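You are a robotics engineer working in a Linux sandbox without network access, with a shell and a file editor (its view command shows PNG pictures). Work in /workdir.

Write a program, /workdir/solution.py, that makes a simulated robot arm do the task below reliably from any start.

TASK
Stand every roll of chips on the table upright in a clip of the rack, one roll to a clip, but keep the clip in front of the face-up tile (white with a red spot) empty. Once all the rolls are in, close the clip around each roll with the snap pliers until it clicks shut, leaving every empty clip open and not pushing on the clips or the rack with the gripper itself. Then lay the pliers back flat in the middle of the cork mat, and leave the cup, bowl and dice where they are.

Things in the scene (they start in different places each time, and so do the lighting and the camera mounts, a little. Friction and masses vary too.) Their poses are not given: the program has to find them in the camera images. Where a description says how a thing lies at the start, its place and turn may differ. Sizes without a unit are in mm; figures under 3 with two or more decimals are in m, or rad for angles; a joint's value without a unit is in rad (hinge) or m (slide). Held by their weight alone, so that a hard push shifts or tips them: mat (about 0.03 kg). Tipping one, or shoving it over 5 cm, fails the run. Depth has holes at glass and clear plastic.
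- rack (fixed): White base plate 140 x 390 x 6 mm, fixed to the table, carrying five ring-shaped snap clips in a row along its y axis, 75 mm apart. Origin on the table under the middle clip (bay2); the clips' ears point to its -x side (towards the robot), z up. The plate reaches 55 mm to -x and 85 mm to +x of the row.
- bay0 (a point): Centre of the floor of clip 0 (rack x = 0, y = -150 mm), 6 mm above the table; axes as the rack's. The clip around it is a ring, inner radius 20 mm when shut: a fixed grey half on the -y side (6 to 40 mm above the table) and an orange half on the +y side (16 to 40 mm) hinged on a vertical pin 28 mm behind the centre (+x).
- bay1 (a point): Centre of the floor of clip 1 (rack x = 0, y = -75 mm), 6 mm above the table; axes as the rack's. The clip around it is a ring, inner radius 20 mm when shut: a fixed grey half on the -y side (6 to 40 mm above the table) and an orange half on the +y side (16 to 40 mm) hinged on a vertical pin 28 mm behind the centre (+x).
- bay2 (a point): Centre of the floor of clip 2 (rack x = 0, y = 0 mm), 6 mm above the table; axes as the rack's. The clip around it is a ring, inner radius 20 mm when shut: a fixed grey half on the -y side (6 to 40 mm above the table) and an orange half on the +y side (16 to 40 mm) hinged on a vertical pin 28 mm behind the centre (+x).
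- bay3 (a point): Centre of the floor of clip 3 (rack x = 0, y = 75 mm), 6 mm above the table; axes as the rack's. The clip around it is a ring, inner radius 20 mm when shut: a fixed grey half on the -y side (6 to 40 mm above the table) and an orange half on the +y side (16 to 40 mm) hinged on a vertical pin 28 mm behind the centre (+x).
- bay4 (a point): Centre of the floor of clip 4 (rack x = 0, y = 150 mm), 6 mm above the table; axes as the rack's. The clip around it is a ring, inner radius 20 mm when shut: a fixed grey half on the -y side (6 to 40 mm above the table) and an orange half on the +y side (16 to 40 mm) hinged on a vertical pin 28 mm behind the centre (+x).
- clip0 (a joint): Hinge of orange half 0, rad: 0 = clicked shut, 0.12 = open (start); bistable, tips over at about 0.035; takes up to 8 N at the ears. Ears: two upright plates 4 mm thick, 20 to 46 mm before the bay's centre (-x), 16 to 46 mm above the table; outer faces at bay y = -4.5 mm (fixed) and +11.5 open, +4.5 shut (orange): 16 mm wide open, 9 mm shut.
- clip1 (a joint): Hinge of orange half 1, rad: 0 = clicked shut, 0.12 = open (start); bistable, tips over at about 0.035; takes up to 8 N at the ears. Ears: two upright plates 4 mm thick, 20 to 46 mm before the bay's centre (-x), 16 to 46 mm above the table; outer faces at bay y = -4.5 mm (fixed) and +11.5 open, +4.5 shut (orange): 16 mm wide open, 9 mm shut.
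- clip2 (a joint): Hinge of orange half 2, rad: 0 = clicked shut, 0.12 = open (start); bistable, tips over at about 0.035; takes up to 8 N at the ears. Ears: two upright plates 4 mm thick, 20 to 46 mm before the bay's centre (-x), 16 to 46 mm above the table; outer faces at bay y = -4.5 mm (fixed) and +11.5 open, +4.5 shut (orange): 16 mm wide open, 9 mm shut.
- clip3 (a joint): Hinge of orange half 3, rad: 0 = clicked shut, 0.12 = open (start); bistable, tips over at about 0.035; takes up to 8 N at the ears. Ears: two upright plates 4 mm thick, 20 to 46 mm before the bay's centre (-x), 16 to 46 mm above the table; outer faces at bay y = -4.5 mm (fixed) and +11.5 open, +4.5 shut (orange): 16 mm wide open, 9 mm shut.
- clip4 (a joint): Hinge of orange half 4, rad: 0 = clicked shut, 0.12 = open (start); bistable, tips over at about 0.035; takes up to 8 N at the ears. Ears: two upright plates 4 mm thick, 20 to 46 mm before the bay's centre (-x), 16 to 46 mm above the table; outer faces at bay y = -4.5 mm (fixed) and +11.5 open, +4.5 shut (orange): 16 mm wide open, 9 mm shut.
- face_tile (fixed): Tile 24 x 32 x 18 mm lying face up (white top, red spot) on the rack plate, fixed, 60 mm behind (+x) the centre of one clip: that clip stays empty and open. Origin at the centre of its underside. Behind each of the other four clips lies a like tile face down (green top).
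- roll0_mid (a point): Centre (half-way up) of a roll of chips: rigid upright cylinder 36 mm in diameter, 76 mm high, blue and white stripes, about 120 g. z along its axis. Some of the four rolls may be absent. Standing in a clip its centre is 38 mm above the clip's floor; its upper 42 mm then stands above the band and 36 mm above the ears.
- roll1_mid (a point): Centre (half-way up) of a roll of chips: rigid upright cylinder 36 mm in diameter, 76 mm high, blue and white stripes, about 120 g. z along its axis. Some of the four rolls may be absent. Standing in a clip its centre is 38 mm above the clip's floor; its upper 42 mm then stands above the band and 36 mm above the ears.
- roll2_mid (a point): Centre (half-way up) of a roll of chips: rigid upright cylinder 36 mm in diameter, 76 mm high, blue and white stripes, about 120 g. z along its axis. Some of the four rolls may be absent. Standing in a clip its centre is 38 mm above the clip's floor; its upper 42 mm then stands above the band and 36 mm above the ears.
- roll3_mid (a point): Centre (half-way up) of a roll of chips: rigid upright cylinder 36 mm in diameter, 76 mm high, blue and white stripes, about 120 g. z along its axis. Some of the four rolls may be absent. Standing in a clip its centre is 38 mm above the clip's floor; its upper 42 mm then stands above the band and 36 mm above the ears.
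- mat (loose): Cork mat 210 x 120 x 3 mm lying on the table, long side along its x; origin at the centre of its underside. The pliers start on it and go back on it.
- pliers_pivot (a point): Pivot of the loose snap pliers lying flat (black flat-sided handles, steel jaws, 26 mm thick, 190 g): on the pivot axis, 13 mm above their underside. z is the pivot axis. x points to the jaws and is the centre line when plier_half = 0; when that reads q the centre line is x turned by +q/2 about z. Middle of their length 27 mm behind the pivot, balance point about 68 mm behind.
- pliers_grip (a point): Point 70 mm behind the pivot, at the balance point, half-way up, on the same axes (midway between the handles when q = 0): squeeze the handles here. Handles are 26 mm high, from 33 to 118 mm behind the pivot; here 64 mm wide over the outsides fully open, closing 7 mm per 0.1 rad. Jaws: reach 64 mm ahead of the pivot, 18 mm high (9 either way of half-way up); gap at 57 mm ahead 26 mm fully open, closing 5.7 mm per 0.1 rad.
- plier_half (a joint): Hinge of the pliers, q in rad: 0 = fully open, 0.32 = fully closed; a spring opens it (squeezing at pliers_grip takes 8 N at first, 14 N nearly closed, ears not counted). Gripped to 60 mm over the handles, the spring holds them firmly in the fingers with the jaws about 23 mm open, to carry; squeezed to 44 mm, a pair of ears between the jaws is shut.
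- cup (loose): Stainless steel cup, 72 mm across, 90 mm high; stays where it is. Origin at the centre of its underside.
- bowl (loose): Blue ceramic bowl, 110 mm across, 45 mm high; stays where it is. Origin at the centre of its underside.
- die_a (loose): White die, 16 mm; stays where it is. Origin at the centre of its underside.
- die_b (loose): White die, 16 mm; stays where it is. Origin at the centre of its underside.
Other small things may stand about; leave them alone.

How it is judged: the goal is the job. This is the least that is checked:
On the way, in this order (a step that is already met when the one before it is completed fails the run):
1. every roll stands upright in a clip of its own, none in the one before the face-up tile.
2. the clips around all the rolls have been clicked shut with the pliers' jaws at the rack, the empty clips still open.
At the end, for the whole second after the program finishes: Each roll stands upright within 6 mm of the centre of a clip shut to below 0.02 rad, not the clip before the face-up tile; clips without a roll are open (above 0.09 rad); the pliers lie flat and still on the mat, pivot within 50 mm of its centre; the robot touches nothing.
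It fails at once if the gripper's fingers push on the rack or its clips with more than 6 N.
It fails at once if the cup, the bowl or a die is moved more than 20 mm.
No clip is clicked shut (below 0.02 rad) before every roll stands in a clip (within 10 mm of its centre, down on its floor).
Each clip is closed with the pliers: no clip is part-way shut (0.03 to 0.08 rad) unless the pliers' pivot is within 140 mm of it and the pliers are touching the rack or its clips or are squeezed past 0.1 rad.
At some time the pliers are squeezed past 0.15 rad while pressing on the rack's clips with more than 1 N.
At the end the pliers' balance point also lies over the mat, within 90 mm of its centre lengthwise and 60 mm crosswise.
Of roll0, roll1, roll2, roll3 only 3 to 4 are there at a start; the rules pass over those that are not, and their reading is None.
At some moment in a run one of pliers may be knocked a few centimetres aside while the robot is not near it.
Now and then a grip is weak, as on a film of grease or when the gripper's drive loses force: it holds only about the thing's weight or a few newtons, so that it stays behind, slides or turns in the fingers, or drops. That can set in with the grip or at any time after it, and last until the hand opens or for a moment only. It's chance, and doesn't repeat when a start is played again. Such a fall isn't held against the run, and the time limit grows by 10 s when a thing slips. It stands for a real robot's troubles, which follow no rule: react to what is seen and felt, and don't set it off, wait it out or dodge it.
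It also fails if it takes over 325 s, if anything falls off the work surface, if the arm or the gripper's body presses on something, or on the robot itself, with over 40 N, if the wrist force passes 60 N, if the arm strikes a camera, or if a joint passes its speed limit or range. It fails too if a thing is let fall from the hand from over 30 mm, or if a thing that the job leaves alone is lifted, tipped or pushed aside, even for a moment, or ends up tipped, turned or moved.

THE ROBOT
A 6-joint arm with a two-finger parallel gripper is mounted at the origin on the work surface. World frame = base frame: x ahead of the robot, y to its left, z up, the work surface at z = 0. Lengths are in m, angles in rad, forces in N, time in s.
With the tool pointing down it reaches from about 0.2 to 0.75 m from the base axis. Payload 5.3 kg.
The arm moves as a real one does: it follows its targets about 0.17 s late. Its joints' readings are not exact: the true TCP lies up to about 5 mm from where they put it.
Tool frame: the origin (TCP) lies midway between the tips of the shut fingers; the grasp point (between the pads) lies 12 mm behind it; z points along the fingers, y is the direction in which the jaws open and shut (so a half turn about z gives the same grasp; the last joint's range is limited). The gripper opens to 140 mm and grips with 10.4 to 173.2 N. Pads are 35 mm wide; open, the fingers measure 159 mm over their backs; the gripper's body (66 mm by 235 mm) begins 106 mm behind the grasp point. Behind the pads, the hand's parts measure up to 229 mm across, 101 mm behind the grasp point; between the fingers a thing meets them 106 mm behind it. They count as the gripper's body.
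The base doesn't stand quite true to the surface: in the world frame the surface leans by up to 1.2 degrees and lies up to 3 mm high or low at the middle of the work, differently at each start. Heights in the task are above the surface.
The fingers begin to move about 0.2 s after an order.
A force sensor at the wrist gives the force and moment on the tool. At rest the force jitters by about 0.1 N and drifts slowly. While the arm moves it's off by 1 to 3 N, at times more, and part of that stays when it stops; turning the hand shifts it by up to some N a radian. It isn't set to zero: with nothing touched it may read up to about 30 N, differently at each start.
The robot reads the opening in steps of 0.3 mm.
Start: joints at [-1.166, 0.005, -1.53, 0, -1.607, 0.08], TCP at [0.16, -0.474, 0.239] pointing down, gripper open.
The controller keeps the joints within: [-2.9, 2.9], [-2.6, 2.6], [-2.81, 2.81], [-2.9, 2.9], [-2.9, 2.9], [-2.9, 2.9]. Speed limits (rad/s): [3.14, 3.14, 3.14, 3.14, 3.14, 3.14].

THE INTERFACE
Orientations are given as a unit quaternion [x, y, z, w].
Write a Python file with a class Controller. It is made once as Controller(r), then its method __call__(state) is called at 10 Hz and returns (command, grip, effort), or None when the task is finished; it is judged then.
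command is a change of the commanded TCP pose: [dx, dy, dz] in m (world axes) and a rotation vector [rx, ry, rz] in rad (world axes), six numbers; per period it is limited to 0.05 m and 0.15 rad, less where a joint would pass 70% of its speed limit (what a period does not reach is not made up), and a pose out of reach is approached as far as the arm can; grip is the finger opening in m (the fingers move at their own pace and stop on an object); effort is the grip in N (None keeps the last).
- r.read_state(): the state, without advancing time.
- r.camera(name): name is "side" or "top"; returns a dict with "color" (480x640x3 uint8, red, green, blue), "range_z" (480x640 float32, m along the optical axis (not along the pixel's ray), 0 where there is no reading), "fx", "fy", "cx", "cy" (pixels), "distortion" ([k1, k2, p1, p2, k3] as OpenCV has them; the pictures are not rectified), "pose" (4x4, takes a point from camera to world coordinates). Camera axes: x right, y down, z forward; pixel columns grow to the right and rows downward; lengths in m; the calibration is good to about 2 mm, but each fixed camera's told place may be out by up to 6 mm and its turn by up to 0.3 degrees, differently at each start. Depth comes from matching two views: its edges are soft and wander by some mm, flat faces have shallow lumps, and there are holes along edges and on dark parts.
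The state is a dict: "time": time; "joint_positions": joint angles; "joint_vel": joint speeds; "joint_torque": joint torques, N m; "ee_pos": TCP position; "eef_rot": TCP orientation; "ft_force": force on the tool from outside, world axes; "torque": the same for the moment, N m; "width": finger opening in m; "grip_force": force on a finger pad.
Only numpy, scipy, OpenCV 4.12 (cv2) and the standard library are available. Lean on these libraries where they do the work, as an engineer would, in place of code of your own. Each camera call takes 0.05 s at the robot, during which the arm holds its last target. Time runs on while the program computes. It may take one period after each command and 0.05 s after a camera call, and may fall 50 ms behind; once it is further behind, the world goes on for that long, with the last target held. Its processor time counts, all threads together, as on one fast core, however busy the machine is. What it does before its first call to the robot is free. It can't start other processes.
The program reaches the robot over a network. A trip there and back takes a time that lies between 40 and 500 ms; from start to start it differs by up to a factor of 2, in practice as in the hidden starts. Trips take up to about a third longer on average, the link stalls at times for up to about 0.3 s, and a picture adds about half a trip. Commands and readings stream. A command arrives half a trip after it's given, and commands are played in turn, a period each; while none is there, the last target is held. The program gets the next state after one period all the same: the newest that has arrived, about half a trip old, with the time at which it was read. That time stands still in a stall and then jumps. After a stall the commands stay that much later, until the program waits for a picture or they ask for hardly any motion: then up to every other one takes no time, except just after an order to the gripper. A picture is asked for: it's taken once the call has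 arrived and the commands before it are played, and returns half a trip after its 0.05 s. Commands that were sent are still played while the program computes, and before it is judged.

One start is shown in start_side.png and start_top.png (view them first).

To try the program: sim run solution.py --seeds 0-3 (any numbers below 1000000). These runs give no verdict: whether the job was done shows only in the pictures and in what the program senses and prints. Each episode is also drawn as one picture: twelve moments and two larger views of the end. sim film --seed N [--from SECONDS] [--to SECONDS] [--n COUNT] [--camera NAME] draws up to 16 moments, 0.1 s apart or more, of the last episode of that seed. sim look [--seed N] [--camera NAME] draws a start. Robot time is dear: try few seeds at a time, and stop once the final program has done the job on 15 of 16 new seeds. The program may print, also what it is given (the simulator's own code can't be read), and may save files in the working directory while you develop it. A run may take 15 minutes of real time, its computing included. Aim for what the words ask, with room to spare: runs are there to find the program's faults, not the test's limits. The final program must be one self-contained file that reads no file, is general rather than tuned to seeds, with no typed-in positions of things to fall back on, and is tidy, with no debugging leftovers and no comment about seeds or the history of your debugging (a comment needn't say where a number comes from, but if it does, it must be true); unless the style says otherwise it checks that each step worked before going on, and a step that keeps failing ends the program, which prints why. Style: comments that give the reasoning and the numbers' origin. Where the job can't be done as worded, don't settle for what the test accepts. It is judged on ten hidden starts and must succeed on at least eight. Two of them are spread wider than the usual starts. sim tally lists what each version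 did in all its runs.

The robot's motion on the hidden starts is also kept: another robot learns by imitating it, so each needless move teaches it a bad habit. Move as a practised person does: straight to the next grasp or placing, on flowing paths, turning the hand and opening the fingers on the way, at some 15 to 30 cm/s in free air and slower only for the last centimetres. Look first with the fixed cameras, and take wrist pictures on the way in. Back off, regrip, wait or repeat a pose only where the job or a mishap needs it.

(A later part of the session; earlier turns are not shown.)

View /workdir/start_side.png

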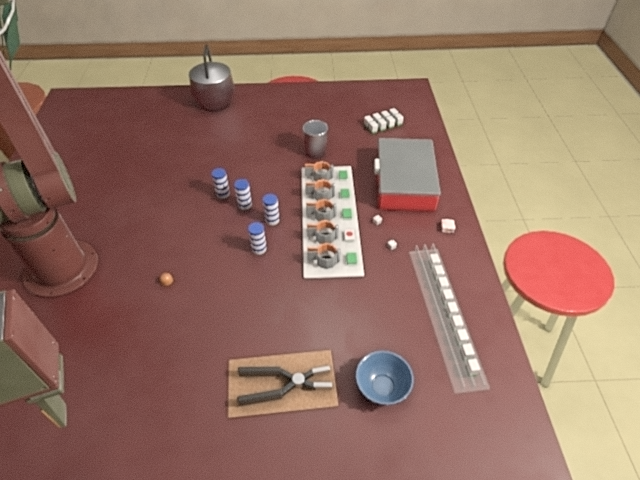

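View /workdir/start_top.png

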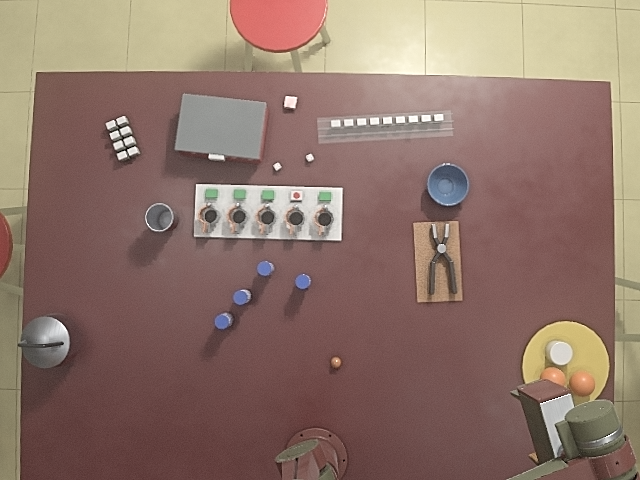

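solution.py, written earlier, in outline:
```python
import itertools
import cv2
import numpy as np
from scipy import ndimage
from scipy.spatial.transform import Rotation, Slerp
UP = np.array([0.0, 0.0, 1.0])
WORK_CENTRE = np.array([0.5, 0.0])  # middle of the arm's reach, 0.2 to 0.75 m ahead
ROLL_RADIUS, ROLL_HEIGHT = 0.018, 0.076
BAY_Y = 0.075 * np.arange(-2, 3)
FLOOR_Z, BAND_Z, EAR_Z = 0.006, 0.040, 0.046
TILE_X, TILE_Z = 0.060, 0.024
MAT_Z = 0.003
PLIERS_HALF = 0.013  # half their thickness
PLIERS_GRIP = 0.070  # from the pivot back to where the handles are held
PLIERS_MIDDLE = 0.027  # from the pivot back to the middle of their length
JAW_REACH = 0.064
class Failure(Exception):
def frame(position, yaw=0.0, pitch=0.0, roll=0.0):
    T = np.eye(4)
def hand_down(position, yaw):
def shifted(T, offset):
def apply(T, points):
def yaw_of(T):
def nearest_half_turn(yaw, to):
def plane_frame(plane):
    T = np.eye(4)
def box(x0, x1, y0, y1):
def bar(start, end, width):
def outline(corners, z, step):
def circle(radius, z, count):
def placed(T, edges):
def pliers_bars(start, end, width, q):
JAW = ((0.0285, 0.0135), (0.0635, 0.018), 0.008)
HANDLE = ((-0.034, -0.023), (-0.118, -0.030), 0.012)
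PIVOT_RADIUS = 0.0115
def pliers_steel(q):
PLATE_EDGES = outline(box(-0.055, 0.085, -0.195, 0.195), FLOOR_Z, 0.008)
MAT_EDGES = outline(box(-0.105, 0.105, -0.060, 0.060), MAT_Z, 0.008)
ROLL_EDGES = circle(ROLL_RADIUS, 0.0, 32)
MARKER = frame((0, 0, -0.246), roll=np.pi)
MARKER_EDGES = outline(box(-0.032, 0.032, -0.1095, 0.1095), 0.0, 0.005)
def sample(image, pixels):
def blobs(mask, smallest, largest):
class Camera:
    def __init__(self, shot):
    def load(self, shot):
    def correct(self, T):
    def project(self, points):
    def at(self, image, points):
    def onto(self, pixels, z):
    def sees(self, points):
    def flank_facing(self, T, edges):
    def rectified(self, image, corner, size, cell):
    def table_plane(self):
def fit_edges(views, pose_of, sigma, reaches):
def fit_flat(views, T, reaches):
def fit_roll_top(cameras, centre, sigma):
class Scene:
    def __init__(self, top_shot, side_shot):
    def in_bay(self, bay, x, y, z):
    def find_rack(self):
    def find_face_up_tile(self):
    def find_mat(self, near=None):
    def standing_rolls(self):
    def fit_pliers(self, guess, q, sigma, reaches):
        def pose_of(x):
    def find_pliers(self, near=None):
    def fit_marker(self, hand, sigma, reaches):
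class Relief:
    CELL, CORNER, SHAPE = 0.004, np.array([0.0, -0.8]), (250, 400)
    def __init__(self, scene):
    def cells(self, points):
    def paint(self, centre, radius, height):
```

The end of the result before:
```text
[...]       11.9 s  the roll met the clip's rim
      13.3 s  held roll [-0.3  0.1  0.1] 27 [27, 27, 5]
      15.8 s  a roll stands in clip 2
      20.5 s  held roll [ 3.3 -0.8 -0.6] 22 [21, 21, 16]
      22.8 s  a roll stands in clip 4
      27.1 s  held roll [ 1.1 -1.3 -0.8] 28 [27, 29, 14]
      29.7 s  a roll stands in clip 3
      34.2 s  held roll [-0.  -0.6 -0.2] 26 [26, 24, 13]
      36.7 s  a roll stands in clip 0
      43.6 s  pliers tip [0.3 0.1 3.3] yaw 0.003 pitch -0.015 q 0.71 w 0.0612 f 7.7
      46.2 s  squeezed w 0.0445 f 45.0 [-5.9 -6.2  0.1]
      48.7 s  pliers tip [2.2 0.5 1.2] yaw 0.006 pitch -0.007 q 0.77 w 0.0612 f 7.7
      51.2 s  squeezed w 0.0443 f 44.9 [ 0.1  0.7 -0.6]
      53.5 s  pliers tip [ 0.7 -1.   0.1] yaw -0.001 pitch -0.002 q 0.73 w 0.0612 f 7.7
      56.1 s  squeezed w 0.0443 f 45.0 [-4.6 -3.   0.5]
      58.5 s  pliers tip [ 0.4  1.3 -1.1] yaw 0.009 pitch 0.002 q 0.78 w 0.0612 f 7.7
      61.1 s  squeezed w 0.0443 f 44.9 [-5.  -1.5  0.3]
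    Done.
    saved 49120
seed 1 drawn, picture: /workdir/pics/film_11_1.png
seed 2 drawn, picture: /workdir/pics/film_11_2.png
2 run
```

```bash
cd /workdir; cat > rp.py <<'E'
import pickle,sys,numpy as np,cv2
from solution import *
np.set_printoptions(precision=2,suppress=True,linewidth=190)
class Run:
    def __init__(s,k):
        d=pickle.load(open(f'data/r{k}.pkl','rb'));s.__dict__.update(d);s.S=Scene(s.pics[0][1],s.pics[1][1])
    def load(s,i):  # i: pair index
        for c,p in zip(s.S.cameras,s.pics[2*i:2*i+2]): c.load(p[1])
        st=s.pics[2*i+1][2];T=frame(st['ee_pos']);T[:3,:3]=Rotation.from_quat(st['eef_rot']).as_matrix()
        l=[l for l in s.log if l[4]>=2*i+2][0]
        return shifted(np.linalg.inv(s.S.table)@T,l[5])@frame((0,0),-l[6]),st
    def crop(s,cam,p,h=30,z=6):
        u,v=cam.project(p)[0].round().astype(int)
        im=cv2.copyMakeBorder(cam.rgb,200,200,200,200,0)[v+200-h:v+200+h,u+200-h:u+200+h,::-1]
        return cv2.resize(im,None,fx=z,fy=z,interpolation=cv2.INTER_CUBIC).clip(0,255).astype(np.uint8)
def sheet(ims,n,f='m.png'):
    ims=ims+[ims[0]*0]*(-len(ims)%n);cv2.imwrite(f,np.vstack([np.hstack(ims[i:i+n]) for i in range(0,len(ims),n)]))
E
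cat > b1.py <<'E'
from rp import *
ims=[]
for k in sys.argv[1:]:
  r=Run(k)
  for i in range(1,len(r.pics)//2):
    T,st=r.load(i)
    if .03<st['width']<.04:
      print(k,i,round(st['time'],1),[abs(p[2]['joint_vel']).max().round(3) for p in r.pics[2*i:2*i+2]],(r.pics[2*i][2]['ee_pos']-st['ee_pos'])*1000,[l[5]*1000 for l in r.log if l[4]>=2*i+2][0],st['width'])
      ims.append(r.crop(r.S.side,T[:3,3]+UP*.0,30,6))
sheet(ims,5)
E
python3 b1.py 51215 49120
```

View /workdir/m.png

View /workdir/pics/film_11_1.png

View /workdir/pics/film_11_2.png

```text
51215 2 8.2 [np.float64(0.007), np.float64(0.002)] [ 0.02 -0.57  0.28] [ 0.2  -0.56 -1.21] 0.03551
51215 3 15.5 [np.float64(0.013), np.float64(0.003)] [-0.59  1.12  0.37] [-0.03  2.04 -2.14] 0.03551
51215 6 31.3 [np.float64(0.029), np.float64(0.005)] [-0.94  2.82  0.23] [-0.56  2.73 -3.16] 0.03551
51215 7 33.5 [np.float64(0.008), np.float64(0.002)] [-0.23 -0.01 -1.1 ] [-0.23  0.53 -2.45] 0.035775
51215 8 36.0 [np.float64(0.019), np.float64(0.003)] [-0.4  -0.06 -2.4 ] [-0.24 -0.19 -2.04] 0.036305
51215 9 38.5 [np.float64(0.019), np.float64(0.004)] [-0.44 -0.06 -2.54] [-0.32 -0.06 -2.07] 0.036835
51215 10 41.0 [np.float64(0.031), np.float64(0.005)] [-0.83 -0.13 -4.45] [-0.3  -0.56 -2.  ] 0.03763
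49120 2 8.1 [np.float64(0.011), np.float64(0.003)] [-0.14  0.07  0.5 ] [ 7.21 -1.87  1.58] 0.03551
49120 3 10.6 [np.float64(0.008), np.float64(0.001)] [-0.24  0.57 -0.6 ] [ 7.52 -2.08  1.5 ] 0.03551
49120 4 13.3 [np.float64(0.006), np.float64(0.001)] [-0.21  0.25 -0.61] [ 7.54 -2.26  1.53] 0.03551
49120 5 20.5 [np.float64(0.036), np.float64(0.006)] [-0.34 -0.35  1.23] [ 6.01 -1.79  1.81] 0.03551
49120 6 27.1 [np.float64(0.025), np.float64(0.013)] [ 0.8  -0.56  3.71] [ 8.3  -0.49  2.11] 0.03551
49120 7 34.2 [np.float64(0.031), np.float64(0.006)] [-0.46 -0.02  0.51] [ 8.3  -0.49  2.11] 0.03551
```

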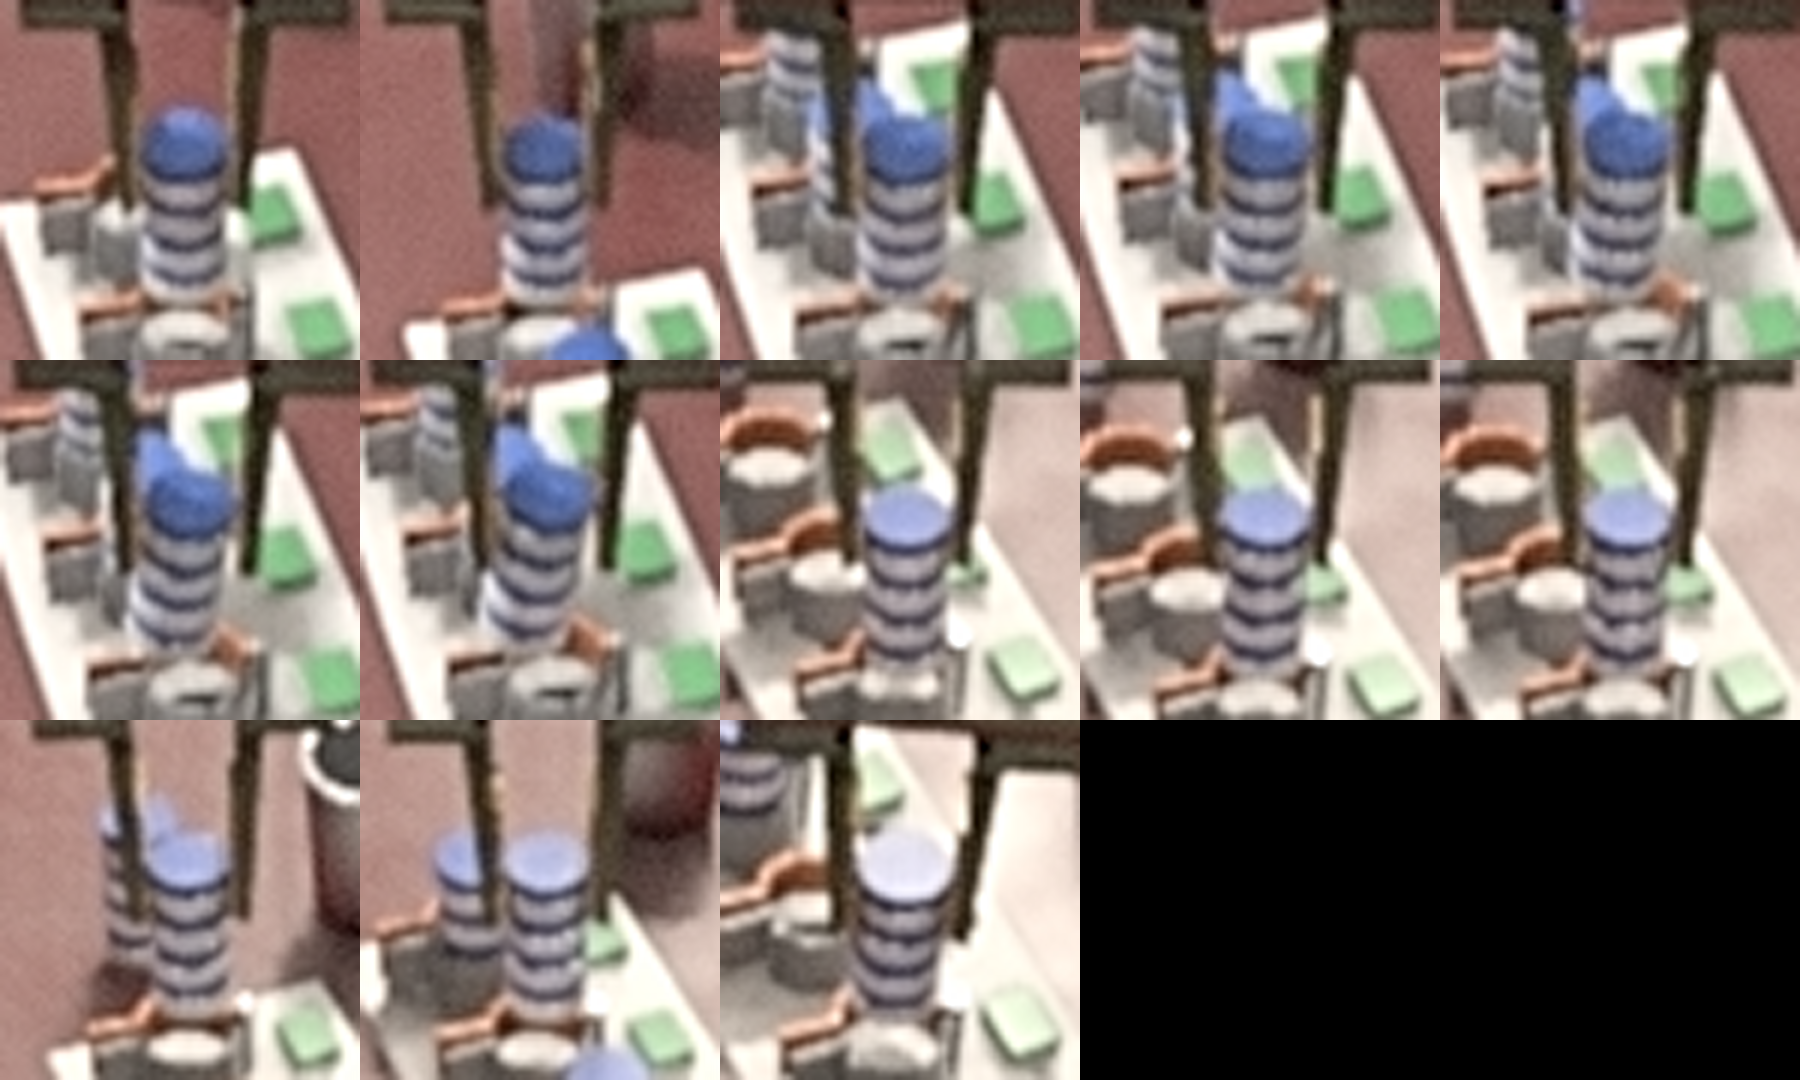

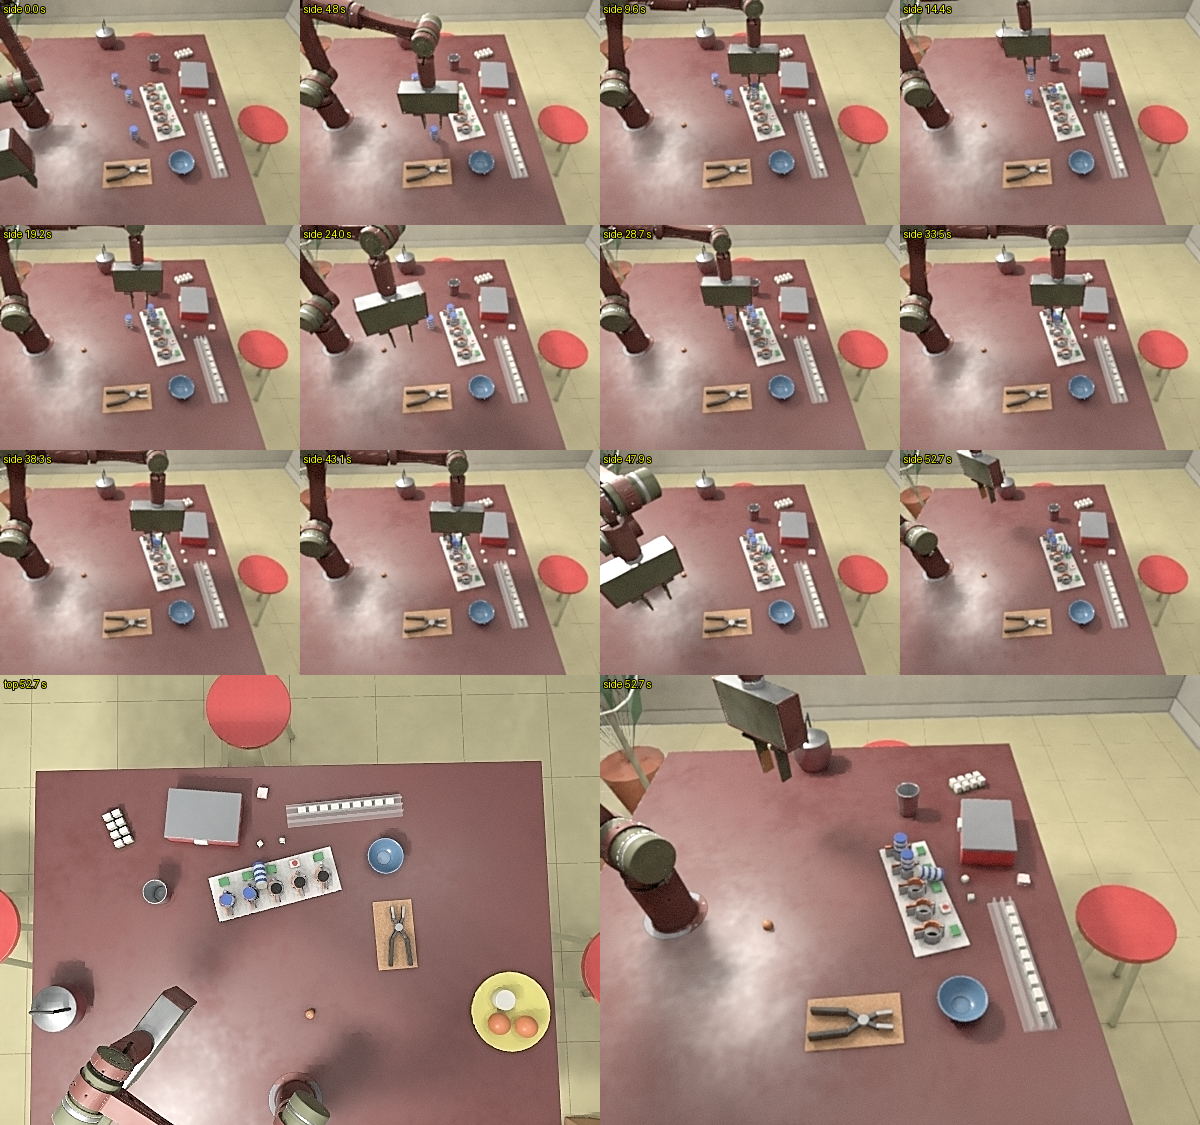

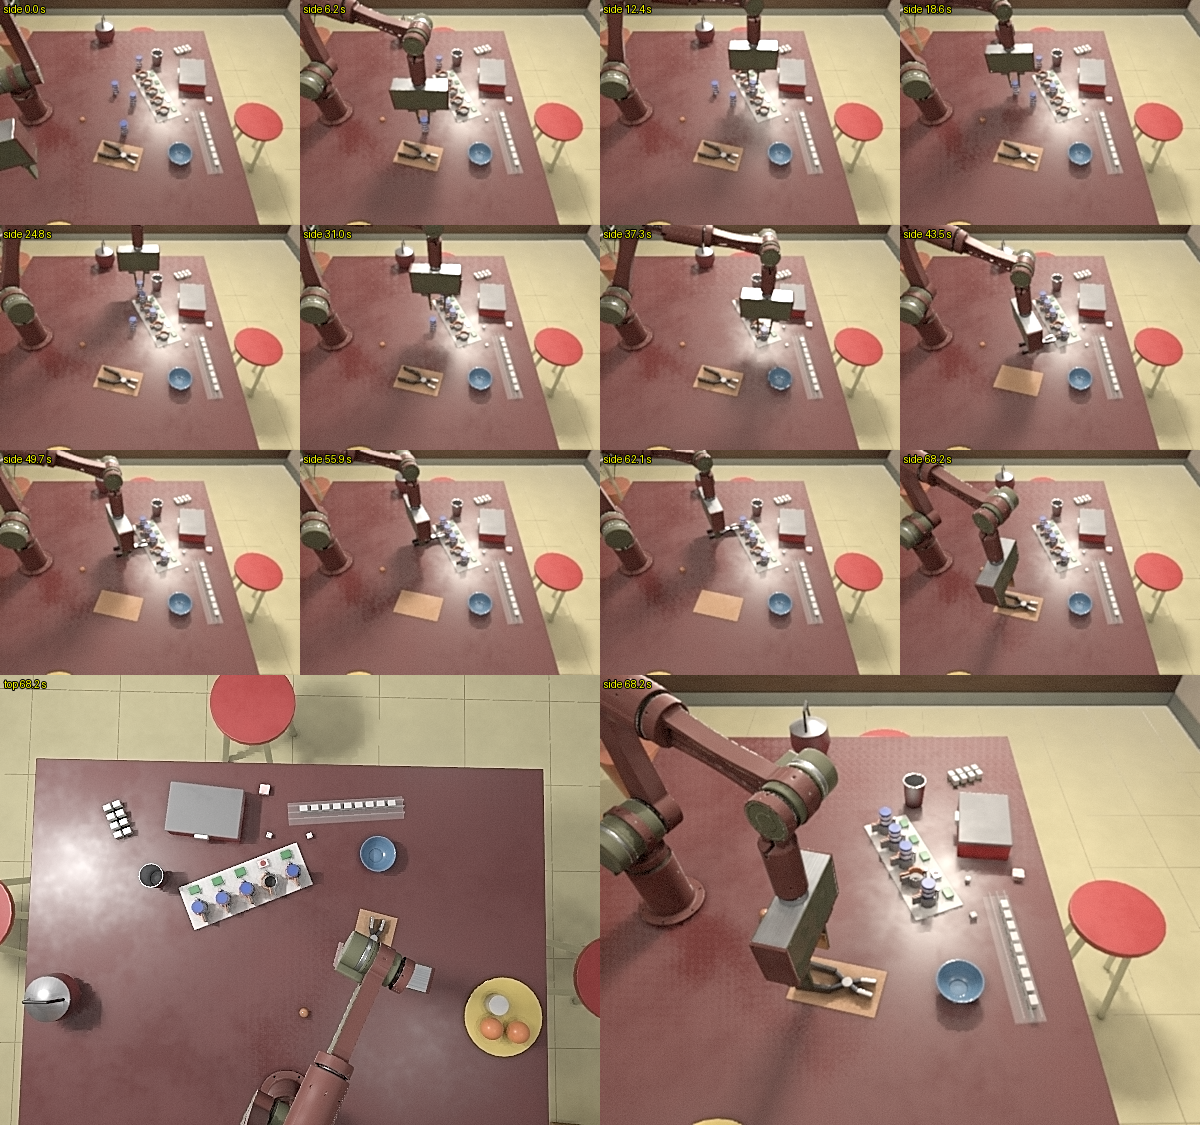

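```bash
cd /workdir; cat > tl.py <<'E'
from rp import *
r=Run(sys.argv[1]);a,b=map(float,sys.argv[2:4])
for i,l in enumerate(r.log):
    s=l[0]
    if a<=s['time']<=b:
        print(i,f"{s['time']:.2f}",l[4],l[1][:3,3]*1000,l[2][:3,3]*1000,f"g{l[3]*1000:.0f} w{s['width']*1000:.1f} f{s['grip_force']:.1f}",s['ft_force'].round(1),f"{abs(s['joint_vel']).max():.3f}",*[n[2] for n in r.notes if n[0]==i])
E
python3 tl.py 49120 3.2 9.5; python3 tl.py 49120 43 47.5
cat > b2.py <<'E'
from rp import *
ims=[]
for s in range(1,9):
  d=pickle.load(open(f'data/s{s}.pkl','rb'));S=Scene(d['top'][0],d['side'][0])
  for t in S.standing_rolls():
    e=S.side.pose[:3,3]-t;a0=np.arctan2(e[1],e[0]);A,Z=np.meshgrid(a0+np.linspace(-1.5,1.5,60),np.linspace(.086,-.01,384))
    P=np.dstack([t[0]+.018*np.cos(A),t[1]+.018*np.sin(A),Z]);ims.append(sample(S.side.rgb,S.side.project(P).reshape(384,60,2)))
m=np.mean(ims,0)[:,20:40,0].mean(1);g=np.gradient(ndimage.gaussian_filter1d(m,3));z=np.linspace(86,-10,384)
print([(round(z[i],1),round(g[i],1)) for i in range(1,383) if abs(g[i])>1 and abs(g[i])>=max(abs(g[i-1]),abs(g[i+1]))])
cv2.imwrite('m.png',np.hstack(ims)[...,::-1].astype(np.uint8))
E
python3 b2.py
```

View /workdir/m.png

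```text
24 3.26 2 [ 486.8  -119.46  111.  ] [ 472.02 -133.33  135.25] g62 w62.0 f0.0 [ -0.8  -6.3 -25.4] 0.256
25 3.36 2 [ 486.8  -119.46  111.  ] [ 481.44 -125.96  126.43] g62 w62.0 f0.0 [ -0.2  -6.1 -24.9] 0.186
26 3.47 4 [ 493.12 -120.81  110.98] [ 493.98 -121.44  113.54] g62 w62.0 f0.0 [ -0.6  -6.4 -24.8] 0.102
27 4.15 4 [ 491.34 -120.43  105.1 ] [ 493.89 -121.33  113.41] g62 w62.0 f0.0 [ -0.9  -6.7 -24.4] 0.001
28 4.25 4 [ 489.07 -119.95   93.  ] [ 493.9  -121.29  113.39] g62 w62.0 f0.0 [ -0.9  -6.8 -24.6] 0.002
29 4.34 4 [ 487.64 -119.64   78.71] [ 493.82 -121.27  113.03] g62 w62.0 f0.0 [ -0.5  -6.8 -24.1] 0.020
30 4.43 4 [ 487.07 -119.52   67.43] [ 493.26 -121.16  111.22] g62 w62.0 f0.0 [ -0.6  -6.8 -23.8] 0.067
31 4.54 4 [ 486.85 -119.47   58.19] [ 491.83 -120.87  105.52] g62 w62.0 f0.0 [ -1.2  -7.  -23.6] 0.161
32 4.65 4 [ 486.8  -119.46   53.05] [ 490.03 -120.53   95.45] g62 w62.0 f0.0 [ -0.7  -7.2 -23.4] 0.242
33 4.73 4 [ 486.8  -119.46   51.  ] [ 488.65 -120.26   85.28] g62 w62.0 f0.0 [ -0.3  -6.9 -23.8] 0.250
34 4.73 4 [ 486.8  -119.46   51.  ] [ 488.65 -120.26   85.28] g20 w62.0 f0.0 [ -0.3  -6.9 -23.8] 0.250
35 4.92 4 [ 486.8  -119.46   51.  ] [ 486.98 -119.99   64.41] g20 w62.0 f0.0 [ -1.4  -7.  -25.5] 0.177
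36 5.04 4 [ 486.8  -119.46   51.  ] [ 486.78 -119.47   56.79] g20 w62.0 f0.0 [ -1.5  -6.5 -25.7] 0.089
37 5.13 4 [ 486.8  -119.46   51.  ] [ 486.83 -119.49   53.87] g20 w62.0 f0.0 [ -1.   -7.  -25.1] 0.055
38 5.24 4 [ 486.8  -119.46   51.  ] [ 486.92 -119.52   52.23] g20 w62.0 f0.0 [ -0.9  -6.7 -25. ] 0.018
39 5.34 4 [ 486.8  -119.46   51.  ] [ 487.03 -119.51   51.82] g20 w49.8 f0.0 [ -1.   -6.8 -24.6] 0.007
40 5.45 4 [ 486.8  -119.46   53.01] [ 487.09 -119.55   51.66] g20 w35.5 f18.0 [ -1.2  -6.8 -24.3] 0.002
41 5.54 4 [ 486.83 -119.4    59.04] [ 487.08 -119.53   51.68] g20 w35.5 f18.0 [ -1.3  -6.7 -24.3] 0.001
42 5.62 4 [ 487.64 -117.97   70.95] [ 487.05 -119.54   51.64] g20 w35.5 f18.0 [ -1.5  -6.7 -25.3] 0.002
43 5.72 4 [ 491.31 -111.53   86.2 ] [ 487.06 -119.57   51.66] g20 w35.5 f18.0 [ -1.1  -6.7 -25.2] 0.002
44 5.84 4 [498.85 -98.29  99.08] [ 487.06 -119.5    51.63] g20 w35.5 f18.0 [ -1.   -6.7 -25.3] 0.001
45 5.94 4 [509.51 -79.55 107.17] [ 486.68 -119.45   51.74] g20 w35.5 f18.0 [  0.2  -7.3 -26.1] 0.094
46 6.01 4 [522.28 -57.12 111.01] [ 484.06 -118.72   53.56] g20 w35.5 f18.0 [ -2.1  -7.  -28.9] 0.214
47 6.13 4 [535.19 -34.43 111.66] [ 486.01 -115.36   67.91] g20 w35.5 f18.0 [ -1.9  -8.2 -27.1] 0.280
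48 6.21 4 [548.61 -10.86 111.66] [ 490.5  -110.27   79.65] g20 w35.5 f18.0 [ -1.7  -7.8 -26.5] 0.282
49 6.34 4 [561.53  11.84 111.66] [502.2  -93.27  98.57] g20 w35.5 f18.0 [ -1.7  -6.9 -26.6] 0.342
50 6.44 4 [574.45  34.54 111.66] [514.25 -74.78 109.63] g20 w35.5 f18.0 [ -0.6  -6.9 -24.5] 0.414
51 6.51 4 [587.37  57.24 111.66] [522.49 -60.69 113.4 ] g20 w35.5 f18.0 [ -0.9  -7.4 -25. ] 0.431
52 6.65 4 [600.78  80.81 111.66] [540.37 -28.73 116.44] g20 w35.5 f18.0 [ -1.3  -7.5 -27.3] 0.432
53 6.74 4 [612.21 100.9  111.66] [552.2   -7.52 116.99] g20 w35.5 f18.0 [  0.3  -6.6 -26.5] 0.413
54 6.80 4 [621.65 117.48 111.66] [559.69   5.94 117.19] g20 w35.5 f18.0 [  0.6  -6.  -26.3] 0.402
55 6.93 4 [627.62 127.96 111.66] [576.75  36.62 117.46] g20 w35.5 f18.0 [ -0.6  -6.8 -25.2] 0.410
56 7.04 4 [630.6  133.2  111.66] [590.81  61.74 117.62] g20 w35.5 f18.0 [ -0.7  -5.6 -26.3] 0.447
57 7.13 4 [631.59 134.95 111.66] [602.18  82.22 117.76] g20 w35.5 f18.0 [  0.7  -6.1 -26. ] 0.437
58 7.24 4 [631.59 134.95 111.66] [613.87 103.57 117.76] g20 w35.5 f18.0 [  0.   -6.1 -25.6] 0.387
59 7.33 4 [631.59 134.95 111.66] [621.58 117.79 117.69] g20 w35.5 f18.0 [ -0.6  -5.1 -26.6] 0.299
60 7.44 6 [631.39 135.13 110.16] [631.76 134.18 111.83] g20 w35.5 f18.0 [ -0.3  -6.1 -25.9] 0.179 held roll [ 0.2 -0.2 -9.4] 23 [23, 22, 22]
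61 8.19 6 [631.39 135.13 107.9 ] [631.76 134.2  111.82] g20 w35.5 f18.0 [ -0.7  -6.7 -26.5] 0.001
62 8.28 6 [631.39 135.13 105.63] [631.76 134.27 111.82] g20 w35.5 f18.0 [ -0.8  -6.8 -26.3] 0.002
63 8.38 6 [631.39 135.13 104.12] [631.74 134.43 111.83] g20 w35.5 f18.0 [ -1.   -6.9 -26.1] 0.009
64 8.48 6 [631.39 135.13 102.61] [631.64 134.75 111.77] g20 w35.5 f18.0 [ -0.7  -6.8 -26.3] 0.003
65 8.58 6 [631.39 135.13 101.09] [631.54 134.88 111.42] g20 w35.5 f18.0 [ -0.6  -6.8 -26.4] 0.012
66 8.68 6 [631.39 135.13  98.83] [631.98 135.05 109.51] g20 w35.5 f18.0 [ -0.5  -6.6 -26.1] 0.062
67 8.78 6 [631.39 135.13  97.31] [631.85 134.97 106.72] g20 w35.5 f18.0 [ -0.8  -6.9 -26.5] 0.046
68 8.88 6 [631.39 135.13  95.8 ] [631.66 134.89 104.57] g20 w35.5 f18.0 [ -0.7  -6.9 -26.4] 0.041
69 8.97 6 [631.39 135.13  93.54] [631.5  134.85 102.6 ] g20 w35.5 f18.0 [ -0.9  -6.8 -26.4] 0.043
70 9.09 6 [631.39 135.13  89.76] [631.42 134.86  99.96] g20 w35.5 f18.0 [ -1.   -7.  -26.3] 0.037
71 9.19 6 [631.39 135.13  90.82] [631.51 135.03  98.8 ] g20 w35.5 f18.0 [ -3.3  -4.3 -15.7] 0.018 touch [-0.00619903 -0.0110812   0.        ] [-2.26914206  2.48808008 10.43396399] the roll met the clip's rim
72 9.29 6 [631.39 135.13  96.13] [631.72 135.56  98.34] g20 w35.5 f18.0 [-6.9 -1.8 -4.7] 0.021
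73 9.34 6 [631.39 135.13 105.15] [631.84 135.89  98.08] g20 w35.5 f18.0 [-8.5 -0.1  1.1] 0.035
74 9.48 6 [631.39 135.13 114.71] [632.13 136.1   93.88] g20 w35.5 f18.0 [ -1.1  -6.  -27.8] 0.049
373 43.66 20 [511.23 -74.    21.94] [508.42 -75.52  24.13] g61 w61.2 f7.7 [ -1.3  -4.8 -26.2] 0.002
374 43.77 20 [514.01 -72.78  21.42] [508.48 -75.46  24.13] g61 w61.2 f7.7 [ -1.4  -4.9 -26.4] 0.003
375 43.80 20 [516.37 -71.79  21.28] [508.57 -75.43  24.09] g61 w61.2 f7.7 [ -1.3  -4.7 -26.5] 0.005
376 43.80 20 [519.22 -70.62  21.27] [508.57 -75.43  24.09] g61 w61.2 f7.7 [ -1.3  -4.7 -26.5] 0.005
377 44.03 20 [522.08 -69.45  21.27] [510.45 -74.53  22.9 ] g61 w61.2 f7.7 [ -1.   -4.8 -26.4] 0.027
378 44.16 20 [524.45 -68.48  21.27] [511.17 -74.06  22.41] g61 w61.2 f7.7 [ -1.6  -5.1 -26.7] 0.028
379 44.25 20 [527.31 -67.31  21.27] [512.66 -73.47  22.15] g61 w61.2 f7.7 [ -1.6  -4.7 -26.6] 0.047
380 44.35 20 [529.68 -66.33  21.27] [514.9  -72.56  21.92] g61 w61.2 f7.7 [ -1.3  -4.7 -26.5] 0.056
381 44.43 20 [532.54 -65.16  21.27] [517.14 -71.72  21.8 ] g61 w61.2 f7.7 [ -1.6  -4.5 -26.5] 0.065
382 44.56 20 [534.91 -64.19  21.27] [520.92 -70.38  21.79] g61 w61.2 f7.7 [ -1.7  -5.  -26.8] 0.067
383 44.63 20 [535.86 -63.8   21.27] [523.06 -69.62  21.76] g61 w61.2 f7.7 [ -1.5  -4.6 -26.7] 0.064
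384 44.74 20 [536.24 -64.72  21.27] [526.29 -68.52  21.79] g56 w61.2 f7.7 [ -1.4  -4.4 -26.4] 0.069
385 44.87 20 [536.62 -65.65  21.27] [529.9  -67.23  21.76] g52 w61.2 f7.9 [ -1.9  -4.  -26.3] 0.067
386 44.96 20 [537.   -66.57  21.27] [532.54 -66.19  21.68] g47 w61.2 f8.3 [ -2.6  -3.8 -26.7] 0.066
387 45.06 20 [537.38 -67.5   21.27] [534.93 -65.13  21.62] g42 w61.2 f8.4 [ -2.3  -3.1 -26.6] 0.052
388 45.16 20 [537.38 -67.5   21.27] [535.81 -64.51  21.6 ] g42 w61.2 f8.3 [ -2.2  -2.9 -26.5] 0.031
389 45.26 20 [537.38 -67.5   21.27] [536.25 -64.53  21.63] g42 w61.2 f8.5 [ -3.2  -3.  -26.3] 0.020
390 45.35 20 [537.38 -67.5   21.27] [536.12 -64.49  21.45] g42 w57.2 f10.0 [ -4.6  -1.3 -26.5] 0.014
391 45.47 20 [537.38 -67.5   21.27] [536.89 -64.58  21.56] g42 w51.9 f15.2 [ -3.6  -4.9 -26.9] 0.021
392 45.49 20 [537.38 -67.5   21.27] [537.14 -64.85  21.64] g42 w50.1 f21.5 [ -1.6 -11.7 -27.2] 0.025
393 45.64 20 [537.38 -67.5   21.27] [537.14 -66.69  21.64] g42 w44.5 f44.9 [ -2.3 -13.8 -26.6] 0.008
394 45.74 20 [537.38 -67.5   21.27] [537.26 -66.92  21.7 ] g42 w44.5 f45.0 [ -4.1 -12.9 -26.7] 0.003
395 45.86 20 [537.38 -67.5   21.27] [537.29 -66.97  21.7 ] g42 w44.5 f45.0 [ -4.3 -12.5 -26.6] 0.001
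396 45.94 20 [537.38 -67.5   21.27] [537.28 -66.96  21.66] g42 w44.5 f45.0 [ -4.3 -12.5 -26.5] 0.002
397 46.06 20 [537.38 -67.5   21.27] [537.27 -66.98  21.67] g42 w44.5 f45.0 [ -4.4 -12.5 -26.6] 0.001
398 46.16 20 [537.38 -67.5   21.27] [537.27 -66.96  21.69] g61 w44.5 f45.0 [ -4.5 -12.8 -26.5] 0.001 squeezed w 0.0445 f 45.0 [-5.9 -6.2  0.1]
399 46.25 20 [537.38 -67.5   21.27] [537.3  -66.99  21.72] g61 w44.5 f45.0 [ -4.4 -12.5 -26.4] 0.001
400 46.36 20 [537.38 -67.5   21.27] [537.3  -66.96  21.69] g61 w44.5 f45.0 [ -4.3 -12.6 -26.6] 0.002
401 46.44 20 [537.38 -67.5   21.27] [537.28 -66.97  21.67] g61 w44.5 f45.0 [ -4.6 -12.6 -26.5] 0.002
402 46.56 20 [537.38 -67.5   21.27] [537.31 -66.96  21.71] g61 w44.5 f45.0 [ -4.4 -12.7 -26.6] 0.002
403 46.66 20 [536.45 -67.88  21.27] [537.71 -66.84  21.95] g61 w57.8 f8.3 [ -1.3  -5.2 -26.6] 0.004
404 46.76 20 [530.84 -70.18  21.27] [537.72 -66.83  21.97] g61 w60.7 f7.7 [ -1.5  -5.  -26.5] 0.020
405 46.86 20 [521.48 -73.96  21.27] [537.76 -66.85  21.96] g61 w61.2 f7.7 [ -1.3  -4.9 -26.6] 0.002
406 46.96 20 [511.53 -70.4   21.27] [537.73 -66.9   21.95] g61 w61.2 f7.7 [ -1.3  -4.6 -26.5] 0.009
407 47.05 20 [502.6  -58.23  21.27] [537.66 -67.57  21.99] g61 w61.2 f7.7 [ -1.   -4.5 -26.3] 0.022
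408 47.15 20 [493.36 -39.16  21.27] [535.28 -69.29  21.33] g61 w61.2 f7.7 [  0.   -4.2 -27.2] 0.127
409 47.23 20 [483.76 -15.81  21.27] [528.29 -71.39  20.45] g61 w61.2 f7.7 [ -0.5  -5.2 -27.2] 0.218
410 47.35 20 [474.18   7.55  21.27] [516.38 -71.66  20.47] g61 w61.2 f7.7 [ -1.5  -6.  -27.6] 0.274
411 47.46 20 [465.37  29.04  21.27] [506.95 -65.49  21.1 ] g61 w61.2 f7.7 [ -1.5  -7.1 -25.8] 0.288
[(np.float64(75.5), np.float32(-2.7)), (np.float64(68.2), np.float32(3.8)), (np.float64(57.2), np.float32(-3.1)), (np.float64(49.7), np.float32(3.4)), (np.float64(38.1), np.float32(-3.0)), (np.float64(30.4), np.float32(3.2)), (np.float64(19.1), np.float32(-2.9)), (np.float64(11.6), np.float32(2.8)), (np.float64(2.0), np.float32(-1.1))]
```

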